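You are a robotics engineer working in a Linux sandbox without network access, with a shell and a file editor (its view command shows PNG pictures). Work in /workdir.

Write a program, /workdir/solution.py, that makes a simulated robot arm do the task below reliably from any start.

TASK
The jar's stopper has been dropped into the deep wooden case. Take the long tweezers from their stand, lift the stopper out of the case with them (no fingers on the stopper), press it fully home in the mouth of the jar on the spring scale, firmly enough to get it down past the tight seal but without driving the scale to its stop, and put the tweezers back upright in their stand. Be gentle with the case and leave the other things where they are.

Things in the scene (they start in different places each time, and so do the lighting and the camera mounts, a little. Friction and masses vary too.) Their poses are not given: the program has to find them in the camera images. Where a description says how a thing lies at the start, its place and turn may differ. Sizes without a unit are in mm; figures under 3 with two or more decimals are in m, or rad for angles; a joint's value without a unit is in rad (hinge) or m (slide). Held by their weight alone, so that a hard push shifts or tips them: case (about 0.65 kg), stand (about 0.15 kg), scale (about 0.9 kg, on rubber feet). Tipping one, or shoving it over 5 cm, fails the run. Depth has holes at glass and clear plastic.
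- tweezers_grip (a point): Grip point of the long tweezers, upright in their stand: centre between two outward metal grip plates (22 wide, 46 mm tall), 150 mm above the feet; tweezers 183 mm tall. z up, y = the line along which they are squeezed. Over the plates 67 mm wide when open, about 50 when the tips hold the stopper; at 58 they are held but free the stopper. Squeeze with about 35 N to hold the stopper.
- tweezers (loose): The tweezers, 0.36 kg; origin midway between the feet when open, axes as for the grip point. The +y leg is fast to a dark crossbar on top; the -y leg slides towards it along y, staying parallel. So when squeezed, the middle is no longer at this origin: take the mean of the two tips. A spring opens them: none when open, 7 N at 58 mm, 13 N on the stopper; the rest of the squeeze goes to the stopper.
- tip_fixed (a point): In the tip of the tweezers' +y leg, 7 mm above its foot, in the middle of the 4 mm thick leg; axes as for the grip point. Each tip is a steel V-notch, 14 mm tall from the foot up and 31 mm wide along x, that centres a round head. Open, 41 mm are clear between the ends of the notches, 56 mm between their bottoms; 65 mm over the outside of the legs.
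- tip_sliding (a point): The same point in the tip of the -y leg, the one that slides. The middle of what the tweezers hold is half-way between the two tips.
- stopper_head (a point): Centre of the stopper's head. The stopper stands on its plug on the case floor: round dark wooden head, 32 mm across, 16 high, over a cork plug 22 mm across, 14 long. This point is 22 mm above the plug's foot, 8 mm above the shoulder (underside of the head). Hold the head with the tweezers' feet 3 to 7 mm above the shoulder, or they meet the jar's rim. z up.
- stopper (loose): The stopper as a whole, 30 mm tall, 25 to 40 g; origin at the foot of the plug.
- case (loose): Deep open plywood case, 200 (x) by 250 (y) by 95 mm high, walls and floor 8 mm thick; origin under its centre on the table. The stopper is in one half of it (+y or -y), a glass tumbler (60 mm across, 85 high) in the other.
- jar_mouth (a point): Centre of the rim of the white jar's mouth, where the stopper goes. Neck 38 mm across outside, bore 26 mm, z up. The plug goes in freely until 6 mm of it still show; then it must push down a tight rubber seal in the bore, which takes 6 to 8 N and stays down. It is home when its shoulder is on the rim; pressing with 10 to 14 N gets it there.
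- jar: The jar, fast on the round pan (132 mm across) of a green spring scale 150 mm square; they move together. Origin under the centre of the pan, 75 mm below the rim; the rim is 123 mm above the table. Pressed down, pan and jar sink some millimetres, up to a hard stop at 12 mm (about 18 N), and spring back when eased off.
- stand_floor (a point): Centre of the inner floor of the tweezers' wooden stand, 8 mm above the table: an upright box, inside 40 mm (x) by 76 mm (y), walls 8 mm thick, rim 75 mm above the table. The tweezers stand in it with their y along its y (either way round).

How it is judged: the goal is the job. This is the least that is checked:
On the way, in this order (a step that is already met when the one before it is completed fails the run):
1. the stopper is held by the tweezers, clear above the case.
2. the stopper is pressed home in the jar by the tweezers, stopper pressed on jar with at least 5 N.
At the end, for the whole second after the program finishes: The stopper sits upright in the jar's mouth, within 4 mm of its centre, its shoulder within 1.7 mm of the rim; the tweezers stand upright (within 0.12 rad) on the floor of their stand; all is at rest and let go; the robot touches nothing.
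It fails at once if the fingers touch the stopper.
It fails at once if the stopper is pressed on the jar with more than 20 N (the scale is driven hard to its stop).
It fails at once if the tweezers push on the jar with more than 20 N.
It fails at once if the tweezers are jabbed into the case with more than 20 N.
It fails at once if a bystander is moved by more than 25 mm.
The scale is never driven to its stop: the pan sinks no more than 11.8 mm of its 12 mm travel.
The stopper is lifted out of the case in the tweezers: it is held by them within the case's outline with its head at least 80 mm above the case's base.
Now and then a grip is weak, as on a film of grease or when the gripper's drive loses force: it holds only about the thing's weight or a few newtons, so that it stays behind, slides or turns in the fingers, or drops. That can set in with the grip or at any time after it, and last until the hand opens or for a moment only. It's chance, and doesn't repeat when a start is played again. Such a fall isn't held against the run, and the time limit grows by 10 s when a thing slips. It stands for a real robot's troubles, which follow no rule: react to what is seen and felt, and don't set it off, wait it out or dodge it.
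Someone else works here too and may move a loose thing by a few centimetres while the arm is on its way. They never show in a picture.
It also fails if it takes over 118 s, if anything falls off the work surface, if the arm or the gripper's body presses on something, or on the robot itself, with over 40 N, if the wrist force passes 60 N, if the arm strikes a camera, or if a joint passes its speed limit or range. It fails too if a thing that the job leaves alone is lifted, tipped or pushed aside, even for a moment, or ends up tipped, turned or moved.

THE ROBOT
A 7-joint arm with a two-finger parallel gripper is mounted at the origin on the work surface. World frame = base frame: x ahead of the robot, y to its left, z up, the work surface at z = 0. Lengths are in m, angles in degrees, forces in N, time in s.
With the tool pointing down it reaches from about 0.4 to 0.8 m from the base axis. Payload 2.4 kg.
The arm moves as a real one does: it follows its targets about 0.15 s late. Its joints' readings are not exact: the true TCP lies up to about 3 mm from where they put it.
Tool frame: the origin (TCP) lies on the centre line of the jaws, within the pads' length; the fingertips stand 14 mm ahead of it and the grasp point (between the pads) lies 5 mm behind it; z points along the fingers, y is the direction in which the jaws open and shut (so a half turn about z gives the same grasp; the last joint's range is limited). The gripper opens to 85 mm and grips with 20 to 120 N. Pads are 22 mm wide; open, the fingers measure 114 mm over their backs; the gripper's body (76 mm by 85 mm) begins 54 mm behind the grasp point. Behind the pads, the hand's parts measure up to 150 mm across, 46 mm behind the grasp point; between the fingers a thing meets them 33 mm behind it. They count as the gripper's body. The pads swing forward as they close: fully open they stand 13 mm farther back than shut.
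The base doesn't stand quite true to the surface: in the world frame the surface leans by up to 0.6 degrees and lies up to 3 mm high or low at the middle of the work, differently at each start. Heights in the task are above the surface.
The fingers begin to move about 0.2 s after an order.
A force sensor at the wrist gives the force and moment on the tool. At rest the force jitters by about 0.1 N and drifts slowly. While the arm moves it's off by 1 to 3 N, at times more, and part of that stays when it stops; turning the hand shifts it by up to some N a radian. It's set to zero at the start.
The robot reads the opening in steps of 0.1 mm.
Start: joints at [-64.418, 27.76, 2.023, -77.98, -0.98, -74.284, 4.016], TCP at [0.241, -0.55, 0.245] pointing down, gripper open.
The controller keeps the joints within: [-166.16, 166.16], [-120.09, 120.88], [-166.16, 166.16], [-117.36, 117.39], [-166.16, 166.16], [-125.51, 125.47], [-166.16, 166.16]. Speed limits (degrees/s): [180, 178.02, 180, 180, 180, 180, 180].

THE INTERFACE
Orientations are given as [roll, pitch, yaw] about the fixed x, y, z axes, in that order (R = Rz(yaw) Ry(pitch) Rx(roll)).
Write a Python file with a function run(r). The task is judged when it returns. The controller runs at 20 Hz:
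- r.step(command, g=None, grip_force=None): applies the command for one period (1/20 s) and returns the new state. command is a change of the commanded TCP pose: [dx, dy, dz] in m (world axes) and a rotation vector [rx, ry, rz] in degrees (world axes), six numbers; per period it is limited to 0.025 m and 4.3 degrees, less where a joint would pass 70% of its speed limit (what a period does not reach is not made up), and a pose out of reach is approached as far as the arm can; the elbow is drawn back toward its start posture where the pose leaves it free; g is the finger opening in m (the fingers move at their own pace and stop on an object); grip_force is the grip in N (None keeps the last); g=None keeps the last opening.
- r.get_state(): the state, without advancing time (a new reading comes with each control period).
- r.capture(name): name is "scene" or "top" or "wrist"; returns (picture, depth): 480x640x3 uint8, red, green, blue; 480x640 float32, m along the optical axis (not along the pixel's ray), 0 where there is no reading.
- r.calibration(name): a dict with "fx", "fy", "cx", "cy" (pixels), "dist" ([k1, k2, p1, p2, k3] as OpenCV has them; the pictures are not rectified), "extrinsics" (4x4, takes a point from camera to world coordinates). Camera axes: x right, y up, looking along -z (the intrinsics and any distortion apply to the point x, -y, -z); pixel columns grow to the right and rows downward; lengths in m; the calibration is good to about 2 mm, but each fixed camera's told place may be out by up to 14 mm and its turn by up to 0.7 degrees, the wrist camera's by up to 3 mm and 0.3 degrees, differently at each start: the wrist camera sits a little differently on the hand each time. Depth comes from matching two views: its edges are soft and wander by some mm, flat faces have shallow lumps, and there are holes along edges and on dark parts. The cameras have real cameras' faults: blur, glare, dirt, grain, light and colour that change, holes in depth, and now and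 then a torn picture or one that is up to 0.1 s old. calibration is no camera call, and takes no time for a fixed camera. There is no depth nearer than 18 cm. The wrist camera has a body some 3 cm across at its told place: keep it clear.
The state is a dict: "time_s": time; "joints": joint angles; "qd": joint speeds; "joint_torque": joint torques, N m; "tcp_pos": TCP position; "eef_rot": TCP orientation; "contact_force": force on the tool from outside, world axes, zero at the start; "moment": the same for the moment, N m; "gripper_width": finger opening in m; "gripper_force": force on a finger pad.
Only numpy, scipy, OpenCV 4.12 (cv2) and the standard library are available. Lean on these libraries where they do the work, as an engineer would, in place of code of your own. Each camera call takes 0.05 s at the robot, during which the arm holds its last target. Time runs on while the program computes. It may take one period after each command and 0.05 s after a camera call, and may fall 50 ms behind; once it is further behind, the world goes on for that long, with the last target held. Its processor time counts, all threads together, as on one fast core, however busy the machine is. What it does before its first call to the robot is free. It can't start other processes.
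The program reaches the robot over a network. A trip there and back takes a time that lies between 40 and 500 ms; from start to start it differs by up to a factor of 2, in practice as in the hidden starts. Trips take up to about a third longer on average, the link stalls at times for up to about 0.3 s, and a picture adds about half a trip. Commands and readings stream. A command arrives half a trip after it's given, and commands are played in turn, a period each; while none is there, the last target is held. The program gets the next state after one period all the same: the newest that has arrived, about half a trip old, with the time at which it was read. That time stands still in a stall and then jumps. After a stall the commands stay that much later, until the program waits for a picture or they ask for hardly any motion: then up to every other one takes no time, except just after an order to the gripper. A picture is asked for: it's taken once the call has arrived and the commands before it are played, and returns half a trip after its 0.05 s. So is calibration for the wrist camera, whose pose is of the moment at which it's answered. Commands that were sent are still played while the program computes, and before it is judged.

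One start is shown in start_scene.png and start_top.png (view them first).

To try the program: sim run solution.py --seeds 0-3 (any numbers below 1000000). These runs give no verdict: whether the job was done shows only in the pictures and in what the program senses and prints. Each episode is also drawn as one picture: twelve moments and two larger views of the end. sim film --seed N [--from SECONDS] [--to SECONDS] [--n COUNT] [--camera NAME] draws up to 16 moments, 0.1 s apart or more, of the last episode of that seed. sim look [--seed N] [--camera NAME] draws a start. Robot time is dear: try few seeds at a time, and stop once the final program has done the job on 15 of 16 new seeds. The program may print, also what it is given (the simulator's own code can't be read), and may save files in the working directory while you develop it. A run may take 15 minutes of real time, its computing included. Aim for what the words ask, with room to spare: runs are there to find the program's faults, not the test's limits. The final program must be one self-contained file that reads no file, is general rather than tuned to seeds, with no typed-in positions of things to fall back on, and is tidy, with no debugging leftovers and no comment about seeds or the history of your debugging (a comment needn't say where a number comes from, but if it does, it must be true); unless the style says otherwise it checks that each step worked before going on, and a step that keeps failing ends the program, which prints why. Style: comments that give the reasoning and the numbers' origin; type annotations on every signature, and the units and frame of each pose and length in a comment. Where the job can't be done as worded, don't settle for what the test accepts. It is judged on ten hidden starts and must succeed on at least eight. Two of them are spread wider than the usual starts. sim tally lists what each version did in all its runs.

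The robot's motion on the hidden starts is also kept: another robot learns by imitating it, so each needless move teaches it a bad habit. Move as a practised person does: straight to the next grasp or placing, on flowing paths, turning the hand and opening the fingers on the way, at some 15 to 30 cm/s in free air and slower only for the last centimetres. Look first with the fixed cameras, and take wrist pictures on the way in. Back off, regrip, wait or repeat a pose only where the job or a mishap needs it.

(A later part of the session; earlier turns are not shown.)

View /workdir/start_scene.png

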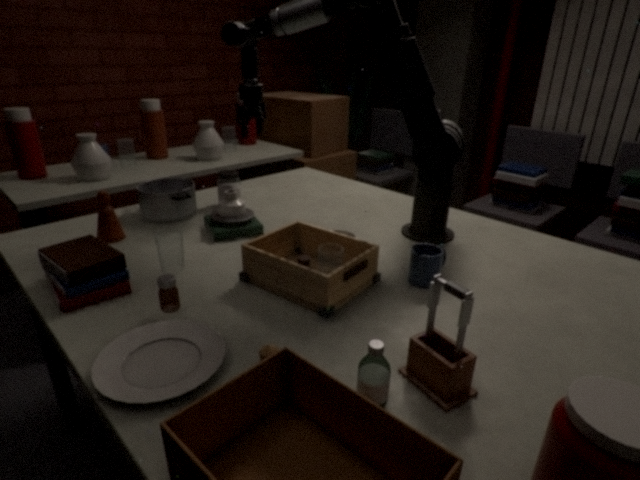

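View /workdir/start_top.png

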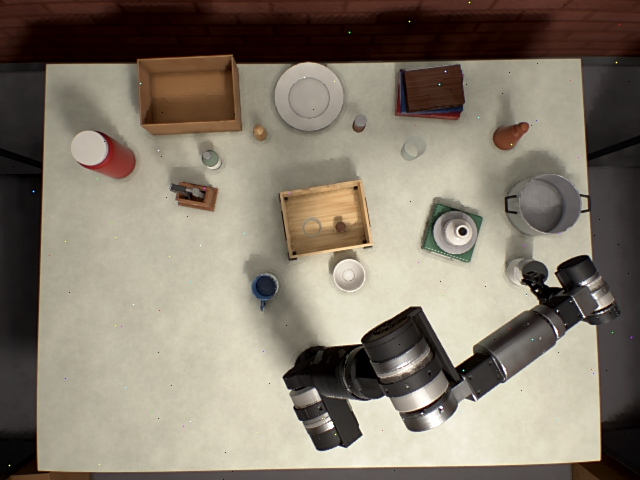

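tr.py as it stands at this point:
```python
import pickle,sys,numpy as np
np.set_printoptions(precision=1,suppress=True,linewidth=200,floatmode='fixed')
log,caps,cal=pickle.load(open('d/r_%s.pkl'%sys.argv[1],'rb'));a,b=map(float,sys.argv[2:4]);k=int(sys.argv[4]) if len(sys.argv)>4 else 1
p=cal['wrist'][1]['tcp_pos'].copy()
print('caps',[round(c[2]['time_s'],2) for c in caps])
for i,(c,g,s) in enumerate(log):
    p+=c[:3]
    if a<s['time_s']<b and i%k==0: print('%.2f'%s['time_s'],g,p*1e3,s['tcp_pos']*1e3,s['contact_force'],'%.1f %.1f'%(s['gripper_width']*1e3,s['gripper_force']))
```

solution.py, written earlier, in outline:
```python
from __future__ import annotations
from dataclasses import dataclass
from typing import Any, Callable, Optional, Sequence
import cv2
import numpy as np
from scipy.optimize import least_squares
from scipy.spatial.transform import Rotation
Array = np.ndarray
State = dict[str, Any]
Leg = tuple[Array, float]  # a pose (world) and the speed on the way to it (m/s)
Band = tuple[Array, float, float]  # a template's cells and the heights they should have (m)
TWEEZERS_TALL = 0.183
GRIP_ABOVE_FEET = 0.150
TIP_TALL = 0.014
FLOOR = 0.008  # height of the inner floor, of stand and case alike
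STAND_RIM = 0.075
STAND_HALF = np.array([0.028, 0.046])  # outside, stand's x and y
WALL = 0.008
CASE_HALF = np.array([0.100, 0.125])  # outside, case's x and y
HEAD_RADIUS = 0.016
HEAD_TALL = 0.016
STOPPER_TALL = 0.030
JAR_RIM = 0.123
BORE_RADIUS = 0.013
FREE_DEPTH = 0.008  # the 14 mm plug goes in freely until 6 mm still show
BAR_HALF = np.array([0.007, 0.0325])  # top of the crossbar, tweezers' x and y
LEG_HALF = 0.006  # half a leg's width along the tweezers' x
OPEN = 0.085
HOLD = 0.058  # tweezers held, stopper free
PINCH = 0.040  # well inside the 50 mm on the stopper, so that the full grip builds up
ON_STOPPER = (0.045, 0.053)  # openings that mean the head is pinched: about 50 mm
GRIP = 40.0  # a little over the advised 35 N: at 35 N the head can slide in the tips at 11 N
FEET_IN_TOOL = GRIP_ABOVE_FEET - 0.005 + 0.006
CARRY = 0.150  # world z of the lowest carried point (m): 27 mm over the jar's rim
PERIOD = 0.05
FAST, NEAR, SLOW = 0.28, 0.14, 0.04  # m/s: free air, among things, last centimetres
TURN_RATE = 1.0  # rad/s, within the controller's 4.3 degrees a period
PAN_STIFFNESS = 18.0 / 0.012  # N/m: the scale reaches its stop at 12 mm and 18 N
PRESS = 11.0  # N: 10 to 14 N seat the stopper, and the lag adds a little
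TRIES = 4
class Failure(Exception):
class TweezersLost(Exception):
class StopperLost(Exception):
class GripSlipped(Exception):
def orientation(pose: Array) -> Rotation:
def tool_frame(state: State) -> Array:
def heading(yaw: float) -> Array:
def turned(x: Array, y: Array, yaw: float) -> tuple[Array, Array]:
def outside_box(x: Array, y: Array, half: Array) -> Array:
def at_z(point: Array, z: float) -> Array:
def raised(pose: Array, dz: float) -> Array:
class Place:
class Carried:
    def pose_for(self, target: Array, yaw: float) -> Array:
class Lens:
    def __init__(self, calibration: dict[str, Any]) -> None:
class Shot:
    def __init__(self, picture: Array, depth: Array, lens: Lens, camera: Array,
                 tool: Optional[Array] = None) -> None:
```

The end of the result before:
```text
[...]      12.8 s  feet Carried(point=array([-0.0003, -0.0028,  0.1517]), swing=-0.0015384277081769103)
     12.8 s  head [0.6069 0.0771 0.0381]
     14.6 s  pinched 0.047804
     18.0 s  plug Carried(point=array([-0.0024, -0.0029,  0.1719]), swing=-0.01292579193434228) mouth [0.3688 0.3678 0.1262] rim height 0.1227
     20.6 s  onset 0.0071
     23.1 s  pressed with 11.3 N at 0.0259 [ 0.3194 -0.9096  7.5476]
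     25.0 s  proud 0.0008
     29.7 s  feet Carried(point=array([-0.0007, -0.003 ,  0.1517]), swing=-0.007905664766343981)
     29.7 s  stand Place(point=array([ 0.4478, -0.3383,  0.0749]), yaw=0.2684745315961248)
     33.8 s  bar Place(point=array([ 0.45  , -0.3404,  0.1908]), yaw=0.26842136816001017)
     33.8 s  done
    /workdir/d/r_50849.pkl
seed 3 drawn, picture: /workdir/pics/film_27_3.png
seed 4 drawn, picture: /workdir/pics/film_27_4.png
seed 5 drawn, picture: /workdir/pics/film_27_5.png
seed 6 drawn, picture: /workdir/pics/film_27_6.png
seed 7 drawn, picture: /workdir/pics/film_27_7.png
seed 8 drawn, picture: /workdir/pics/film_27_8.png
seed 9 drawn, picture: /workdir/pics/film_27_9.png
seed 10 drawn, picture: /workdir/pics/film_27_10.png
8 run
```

```bash
cd /workdir; cat > st.py <<'E'
import pickle,glob,numpy as np,cv2
from solution import *
np.set_printoptions(precision=1,suppress=True,linewidth=200)
ims=[]
for f in sorted(glob.glob('d/r_*.pkl')):
    log,caps,cal=pickle.load(open(f,'rb'))
    c=cal['top'][0];sh=Shot(*caps[0][1],Lens(c),c['extrinsics']);bar,case,st,jar=survey(sh)
    H=HeightMap(sh,case.point,CASE_HALF,.004,9);g=np.mgrid[-9:10,-9:10]*.004;r=np.hypot(*g);k=((r>.024)&(r<.033)).astype('f4')
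    sc=cv2.filter2D(np.isnan(H.grid).astype('f4'),-1,k/k.sum(),borderType=0);t=H.corner+.004*np.array(np.unravel_index(sc.argmax(),sc.shape))
    F=np.array([s['contact_force'][2] for _,_,s in log]);Z=np.array([s['tcp_pos'][2] for _,_,s in log]);G=np.array([s['gripper_force'] for _,_,s in log]);W=np.array([s['gripper_width'] for _,_,s in log])
    m=(G>5)&(G<9)&(Z>.19);m2=(W<.05)&(Z>.305)
    print(f,'wall %.0f tumb %.0f (%.2f)'%(wall_gap(case,st.point)*1e3,np.linalg.norm(t-st.point[:2])*1e3,sc.max()),'Fz',np.percentile(F[m],[0,2,50,98,100]),np.percentile(F[m2],[0,50,100]),'max',F[W<.05].max()-np.median(F[m2]), 'minG',G[(W<.0585)].min())
E
python3 st.py; python3 tr.py 50849 20 34 3
```

```text
d/r_05990.pkl wall 45 tumb 139 (0.69) Fz [-4.8 -4.4 -3.4 -2.5 -2.2] [-5.  -3.7 -2.2] max 10.7150783810123 minG 6.1238738894462585
d/r_10135.pkl wall 45 tumb 151 (0.69) Fz [-4.8 -4.5 -3.5 -2.7 -2.1] [-5.2 -3.8 -2.4] max 11.348642087894255 minG 6.157902851700783
d/r_19508.pkl wall 44 tumb 128 (0.65) Fz [-4.6 -4.5 -3.8 -3.  -2.7] [-5.5 -4.  -2.5] max 11.528238718105355 minG 5.721701458096504
d/r_20591.pkl wall 58 tumb 112 (0.71) Fz [-5.1 -4.4 -3.5 -2.6 -2.2] [-5.4 -3.8 -1.9] max 12.023162186429458 minG 6.205258816480637
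d/r_33454.pkl wall 86 tumb 106 (0.68) Fz [-4.8 -4.5 -3.5 -2.5 -2.1] [-4.4 -3.8 -2.6] max 12.048679837985349 minG 6.0731057077646255
d/r_45428.pkl wall 52 tumb 80 (0.69) Fz [-4.9 -4.5 -3.6 -2.3 -1.9] [-4.5 -4.  -2.7] max 11.651088846778578 minG 5.520412176847458
d/r_50849.pkl wall 72 tumb 112 (0.80) Fz [-4.7 -4.5 -3.4 -2.6 -2.4] [-4.4 -3.8 -2.5] max 12.32085702069388 minG 5.766823813319206
d/r_59457.pkl wall 53 tumb 91 (0.74) Fz [-4.7 -4.4 -3.5 -2.6 -2.3] [-4.7 -3.6 -2.6] max 11.247296225655603 minG 5.593623071908951
d/r_60174.pkl wall 68 tumb 91 (0.70) Fz [-4.9 -4.3 -3.4 -2.5 -2. ] [-5.  -3.8 -2.4] max 11.265537752143466 minG 5.585020333528519
d/r_78030.pkl wall 55 tumb 127 (0.81) Fz [-5.1 -4.8 -3.7 -2.4 -2.1] [-4.5 -3.9 -3.3] max 11.0334730457683 minG 6.050790846347809
d/r_96610.pkl wall 56 tumb 120 (0.71) Fz [-4.6 -4.4 -3.4 -2.5 -2.2] [-5.2 -3.8 -2.8] max 11.5603742489579 minG 5.790014863014221
caps [0.73, 3.66, 5.54, 10.92, 12.81, 17.98, 25.01, 29.67, 33.83]
20.01 0.04 [371.8 365.6 290.2] [372.0 365.3 297.3] [ 0.2 -1.9 -3.8] 47.8 41.8
20.12 0.04 [371.8 365.6 287.2] [372.0 365.3 295.2] [ 0.5 -1.0 -4.1] 47.8 41.7
20.31 0.04 [371.8 365.6 284.6] [372.0 365.3 293.2] [ 0.5 -1.0 -3.6] 47.8 41.7
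20.46 0.04 [371.8 365.6 283.3] [372.0 365.4 291.3] [ 0.4 -1.5 -3.4] 47.8 41.8
20.61 0.04 [371.8 365.6 282.1] [372.1 365.4 288.6] [ 0.4 -1.5 -0.2] 47.8 41.9
20.75 0.04 [371.8 365.6 281.7] [372.1 365.4 286.4] [ 0.1 -1.5  1.9] 47.8 42.0
20.90 0.04 [371.8 365.6 280.3] [372.1 365.4 284.7] [ 0.1 -1.7  2.7] 47.8 42.1
21.05 0.04 [371.8 365.6 278.9] [372.1 365.4 283.0] [ 0.4 -1.2  3.0] 47.8 42.1
21.20 0.04 [371.8 365.6 278.2] [372.1 365.4 282.3] [ 0.1 -1.5  3.1] 47.8 42.1
21.35 0.04 [371.8 365.6 277.4] [372.0 365.4 281.2] [ 0.2 -1.2  3.4] 47.8 42.1
21.47 0.04 [371.8 365.6 276.5] [372.0 365.4 280.2] [ 0.4 -1.2  3.5] 47.8 42.2
21.66 0.04 [371.8 365.6 275.6] [372.0 365.4 278.9] [ 0.2 -1.1  5.1] 47.8 42.2
21.80 0.04 [371.8 365.6 275.5] [372.1 365.4 278.3] [ 0.3 -1.2  5.5] 47.8 42.6
21.96 0.04 [371.8 365.6 275.4] [372.1 365.4 277.4] [ 0.2 -1.5  5.8] 47.8 43.5
22.11 0.04 [371.8 365.6 273.3] [372.1 365.4 276.3] [ 0.3 -1.1  5.0] 47.8 45.0
22.23 0.04 [371.8 365.6 272.5] [372.0 365.4 276.0] [ 0.6 -0.9  4.5] 47.8 45.0
22.40 0.04 [371.8 365.6 272.3] [372.0 365.4 275.7] [ 0.5 -0.7  4.4] 47.8 45.0
22.56 0.04 [371.8 365.6 271.7] [372.0 365.4 274.3] [ 0.7 -0.9  4.8] 47.8 45.0
22.70 0.04 [371.8 365.6 270.9] [372.0 365.4 273.4] [ 0.5 -0.8  5.8] 47.8 45.0
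22.86 0.04 [371.8 365.6 270.7] [372.1 365.4 273.0] [ 0.2 -0.8  6.4] 47.8 45.1
23.01 0.04 [371.8 365.6 270.7] [372.1 365.4 272.6] [ 0.2 -0.8  7.1] 47.8 45.2
23.13 0.04 [371.8 365.6 270.9] [372.1 365.4 271.9] [ 0.2 -0.8  8.0] 47.8 45.2
23.28 0.04 [371.8 365.6 273.1] [372.1 365.4 271.7] [ 0.2 -0.9  8.2] 47.8 45.3
23.45 0.04 [371.8 365.6 277.4] [372.1 365.4 271.5] [ 0.2 -0.7  8.4] 47.8 45.3
23.61 0.04 [371.8 365.6 279.6] [372.0 365.3 271.5] [ 0.6 -0.4  8.5] 47.8 45.3
23.74 0.058 [371.8 365.6 279.8] [371.9 365.3 271.8] [ 0.8 -0.2  7.6] 47.8 45.3
23.90 0.058 [371.8 365.6 279.8] [371.9 365.4 274.3] [1.4 0.1 4.1] 47.8 45.1
24.06 0.058 [371.8 365.6 279.8] [371.7 365.1 277.3] [ 0.9 -0.4 -0.1] 47.8 44.9
24.18 0.058 [371.8 365.6 279.8] [371.5 364.9 278.4] [ 0.9 -0.5 -1.8] 47.8 44.7
24.35 0.058 [371.8 365.6 279.8] [371.4 364.6 278.9] [ 0.5 -1.3 -3.3] 57.7 7.1
24.49 0.058 [371.8 365.6 279.8] [371.7 364.8 279.5] [ 0.7 -1.5 -3.4] 58.0 6.9
25.14 0.058 [371.8 365.6 281.0] [371.8 365.2 280.2] [ 0.6 -1.3 -3.6] 58.0 6.9
25.32 0.058 [371.8 365.6 287.8] [371.9 365.2 280.2] [ 0.5 -1.4 -3.5] 58.0 6.9
25.45 0.058 [371.8 365.6 298.7] [371.9 365.2 280.2] [ 0.5 -1.3 -3.5] 58.0 6.9
25.62 0.058 [372.0 364.1 309.7] [372.3 365.6 281.1] [ 1.0 -1.2 -3.8] 58.0 6.9
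25.75 0.058 [373.6 347.2 316.4] [372.1 365.3 285.3] [-0.1 -1.6 -4.1] 58.0 6.9
25.89 0.058 [377.1 310.1 317.7] [372.1 365.4 294.2] [ 0.9 -1.5 -3.5] 58.0 6.9
26.07 0.058 [381.0 268.4 317.7] [372.0 364.6 306.7] [ 0.7 -0.1 -2.9] 58.0 6.9
26.23 0.058 [384.9 226.7 317.7] [373.1 353.9 315.7] [-0.0  0.8 -3.4] 58.0 7.0
26.27 0.058 [388.8 185.0 317.7] [374.0 346.5 317.0] [-0.1  0.2 -3.1] 58.0 7.0
26.51 0.058 [392.7 143.3 317.7] [379.7 283.9 319.1] [ 0.6 -1.3 -3.4] 58.0 6.9
26.67 0.058 [396.6 101.6 317.7] [382.5 255.0 319.6] [ 0.7 -0.5 -3.5] 58.0 6.9
26.82 0.058 [400.5  60.0 317.7] [385.3 224.3 318.5] [ 0.5 -1.1 -3.5] 58.0 6.9
26.98 0.058 [404.4  18.3 317.7] [389.4 183.0 318.8] [-0.1 -1.5 -3.4] 58.0 6.9
27.12 0.058 [408.3 -23.4 317.7] [393.1 143.7 318.9] [ 0.6 -1.2 -3.5] 58.0 6.9
27.27 0.058 [412.2 -65.1 317.7] [397.4  99.7 318.9] [ 1.1 -0.7 -3.7] 58.0 6.9
27.42 0.058 [ 416.2 -106.8  317.7] [401.1  60.4 318.9] [ 0.7 -0.5 -4.7] 58.0 6.9
27.57 0.058 [ 420.1 -148.4  317.7] [403.8  18.6 318.5] [ 0.3 -1.6 -2.8] 58.0 6.9
27.72 0.058 [ 424.0 -190.1  317.7] [407.8 -22.9 318.6] [ 0.0 -1.4 -3.4] 58.0 6.9
27.88 0.058 [ 427.9 -231.8  317.7] [412.4 -66.7 318.6] [ 0.4 -1.2 -3.2] 58.0 6.9
28.02 0.058 [ 431.8 -273.5  317.7] [ 416.3 -106.0  318.6] [-0.1 -2.1 -3.2] 58.0 6.9
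28.14 0.058 [ 435.6 -313.7  317.0] [ 419.6 -140.7  318.6] [ 0.7 -2.1 -3.3] 58.0 6.9
28.32 0.058 [ 437.9 -338.4  309.2] [ 424.1 -192.0  318.7] [ 0.9 -1.7 -4.0] 58.0 6.9
28.43 0.058 [ 438.3 -343.0  292.2] [ 426.3 -222.9  318.9] [-0.1 -0.6 -3.4] 58.0 6.9
28.62 0.058 [ 438.3 -343.0  275.1] [ 431.1 -273.6  319.0] [ 1.2 -1.2 -3.6] 58.0 6.9
28.77 0.058 [ 438.3 -343.0  267.3] [ 435.0 -314.8  317.4] [ 0.4 -2.7 -3.4] 58.0 6.9
28.89 0.058 [ 438.3 -343.0  266.7] [ 436.0 -334.6  311.2] [ 1.0 -2.3 -2.6] 58.0 6.9
29.78 0.058 [ 438.3 -342.9  266.6] [ 438.4 -343.4  267.0] [ 0.2 -1.4 -3.4] 58.0 6.9
29.93 0.058 [ 439.6 -342.7  264.6] [ 438.4 -343.3  267.0] [ 0.4 -1.3 -3.5] 58.0 6.9
30.09 0.058 [ 443.8 -342.0  258.0] [ 438.4 -343.3  267.0] [ 0.3 -1.3 -3.6] 58.0 6.9
30.23 0.058 [ 447.9 -341.2  246.9] [ 438.4 -343.4  266.9] [ 0.4 -1.5 -3.7] 58.0 6.9
30.38 0.058 [ 449.2 -341.0  230.0] [ 439.5 -343.1  265.6] [ 0.5 -1.6 -3.8] 58.0 6.9
30.52 0.058 [ 449.3 -341.0  210.6] [ 442.4 -342.7  262.1] [ 0.5 -1.2 -3.0] 58.0 6.9
30.68 0.058 [ 449.3 -341.0  191.2] [ 447.2 -341.8  250.8] [ 0.9 -0.8 -3.2] 58.0 6.9
30.82 0.058 [ 449.3 -341.0  175.0] [ 449.1 -341.4  235.8] [ 0.7 -1.5 -2.8] 58.0 6.9
30.99 0.058 [ 449.3 -341.0  166.1] [ 449.2 -341.3  214.7] [ 0.4 -0.8 -3.3] 58.0 6.9
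31.14 0.058 [ 449.3 -341.0  161.0] [ 449.3 -341.3  195.5] [ 1.0 -0.8 -4.2] 58.0 6.9
31.26 0.058 [ 449.3 -341.0  158.8] [ 449.2 -341.2  181.9] [ 0.8 -1.7 -4.0] 58.0 6.9
31.44 0.085 [ 449.3 -341.0  158.6] [ 449.2 -341.3  168.3] [ 0.7 -1.5 -3.8] 58.0 6.9
31.55 0.085 [ 449.3 -341.0  158.6] [ 449.4 -341.4  164.3] [ 0.1 -1.6 -3.6] 58.0 6.9
31.73 0.085 [ 449.3 -341.0  158.6] [ 449.4 -341.4  160.1] [ 0.5 -1.0 -3.6] 58.0 6.9
31.88 0.085 [ 449.3 -341.0  158.6] [ 449.5 -341.5  159.2] [ 0.3 -0.1  5.0] 58.0 7.2
32.04 0.085 [ 449.3 -341.0  158.6] [ 449.4 -341.5  158.4] [ 0.8 -1.1 -0.6] 70.9 0.0
32.16 0.085 [ 449.3 -341.0  158.8] [ 449.4 -341.4  158.5] [ 0.7 -1.3 -0.0] 84.7 0.0
32.34 0.085 [ 449.3 -341.0  165.6] [ 449.3 -341.3  158.9] [ 0.5 -1.4 -0.1] 85.0 0.0
32.48 0.085 [ 449.3 -341.0  187.7] [ 449.4 -341.4  158.9] [ 0.6 -1.3 -0.2] 85.0 0.0
32.64 0.085 [ 449.3 -341.0  216.4] [ 449.4 -341.4  159.1] [ 0.5 -1.2 -0.2] 85.0 0.0
32.68 0.085 [ 449.3 -341.0  244.3] [ 449.6 -341.5  159.5] [ 0.8 -1.4 -0.2] 85.0 0.0
32.94 0.085 [ 449.3 -341.0  261.4] [ 448.8 -340.9  181.5] [ 1.1 -2.0  0.1] 85.0 0.0
33.09 0.085 [ 449.3 -341.0  264.6] [ 449.5 -341.4  199.9] [ 0.2 -1.0 -0.8] 85.0 0.0
33.22 0.085 [ 449.3 -341.0  264.6] [ 448.9 -341.0  218.6] [ 0.0 -0.6 -0.6] 85.0 0.0
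```

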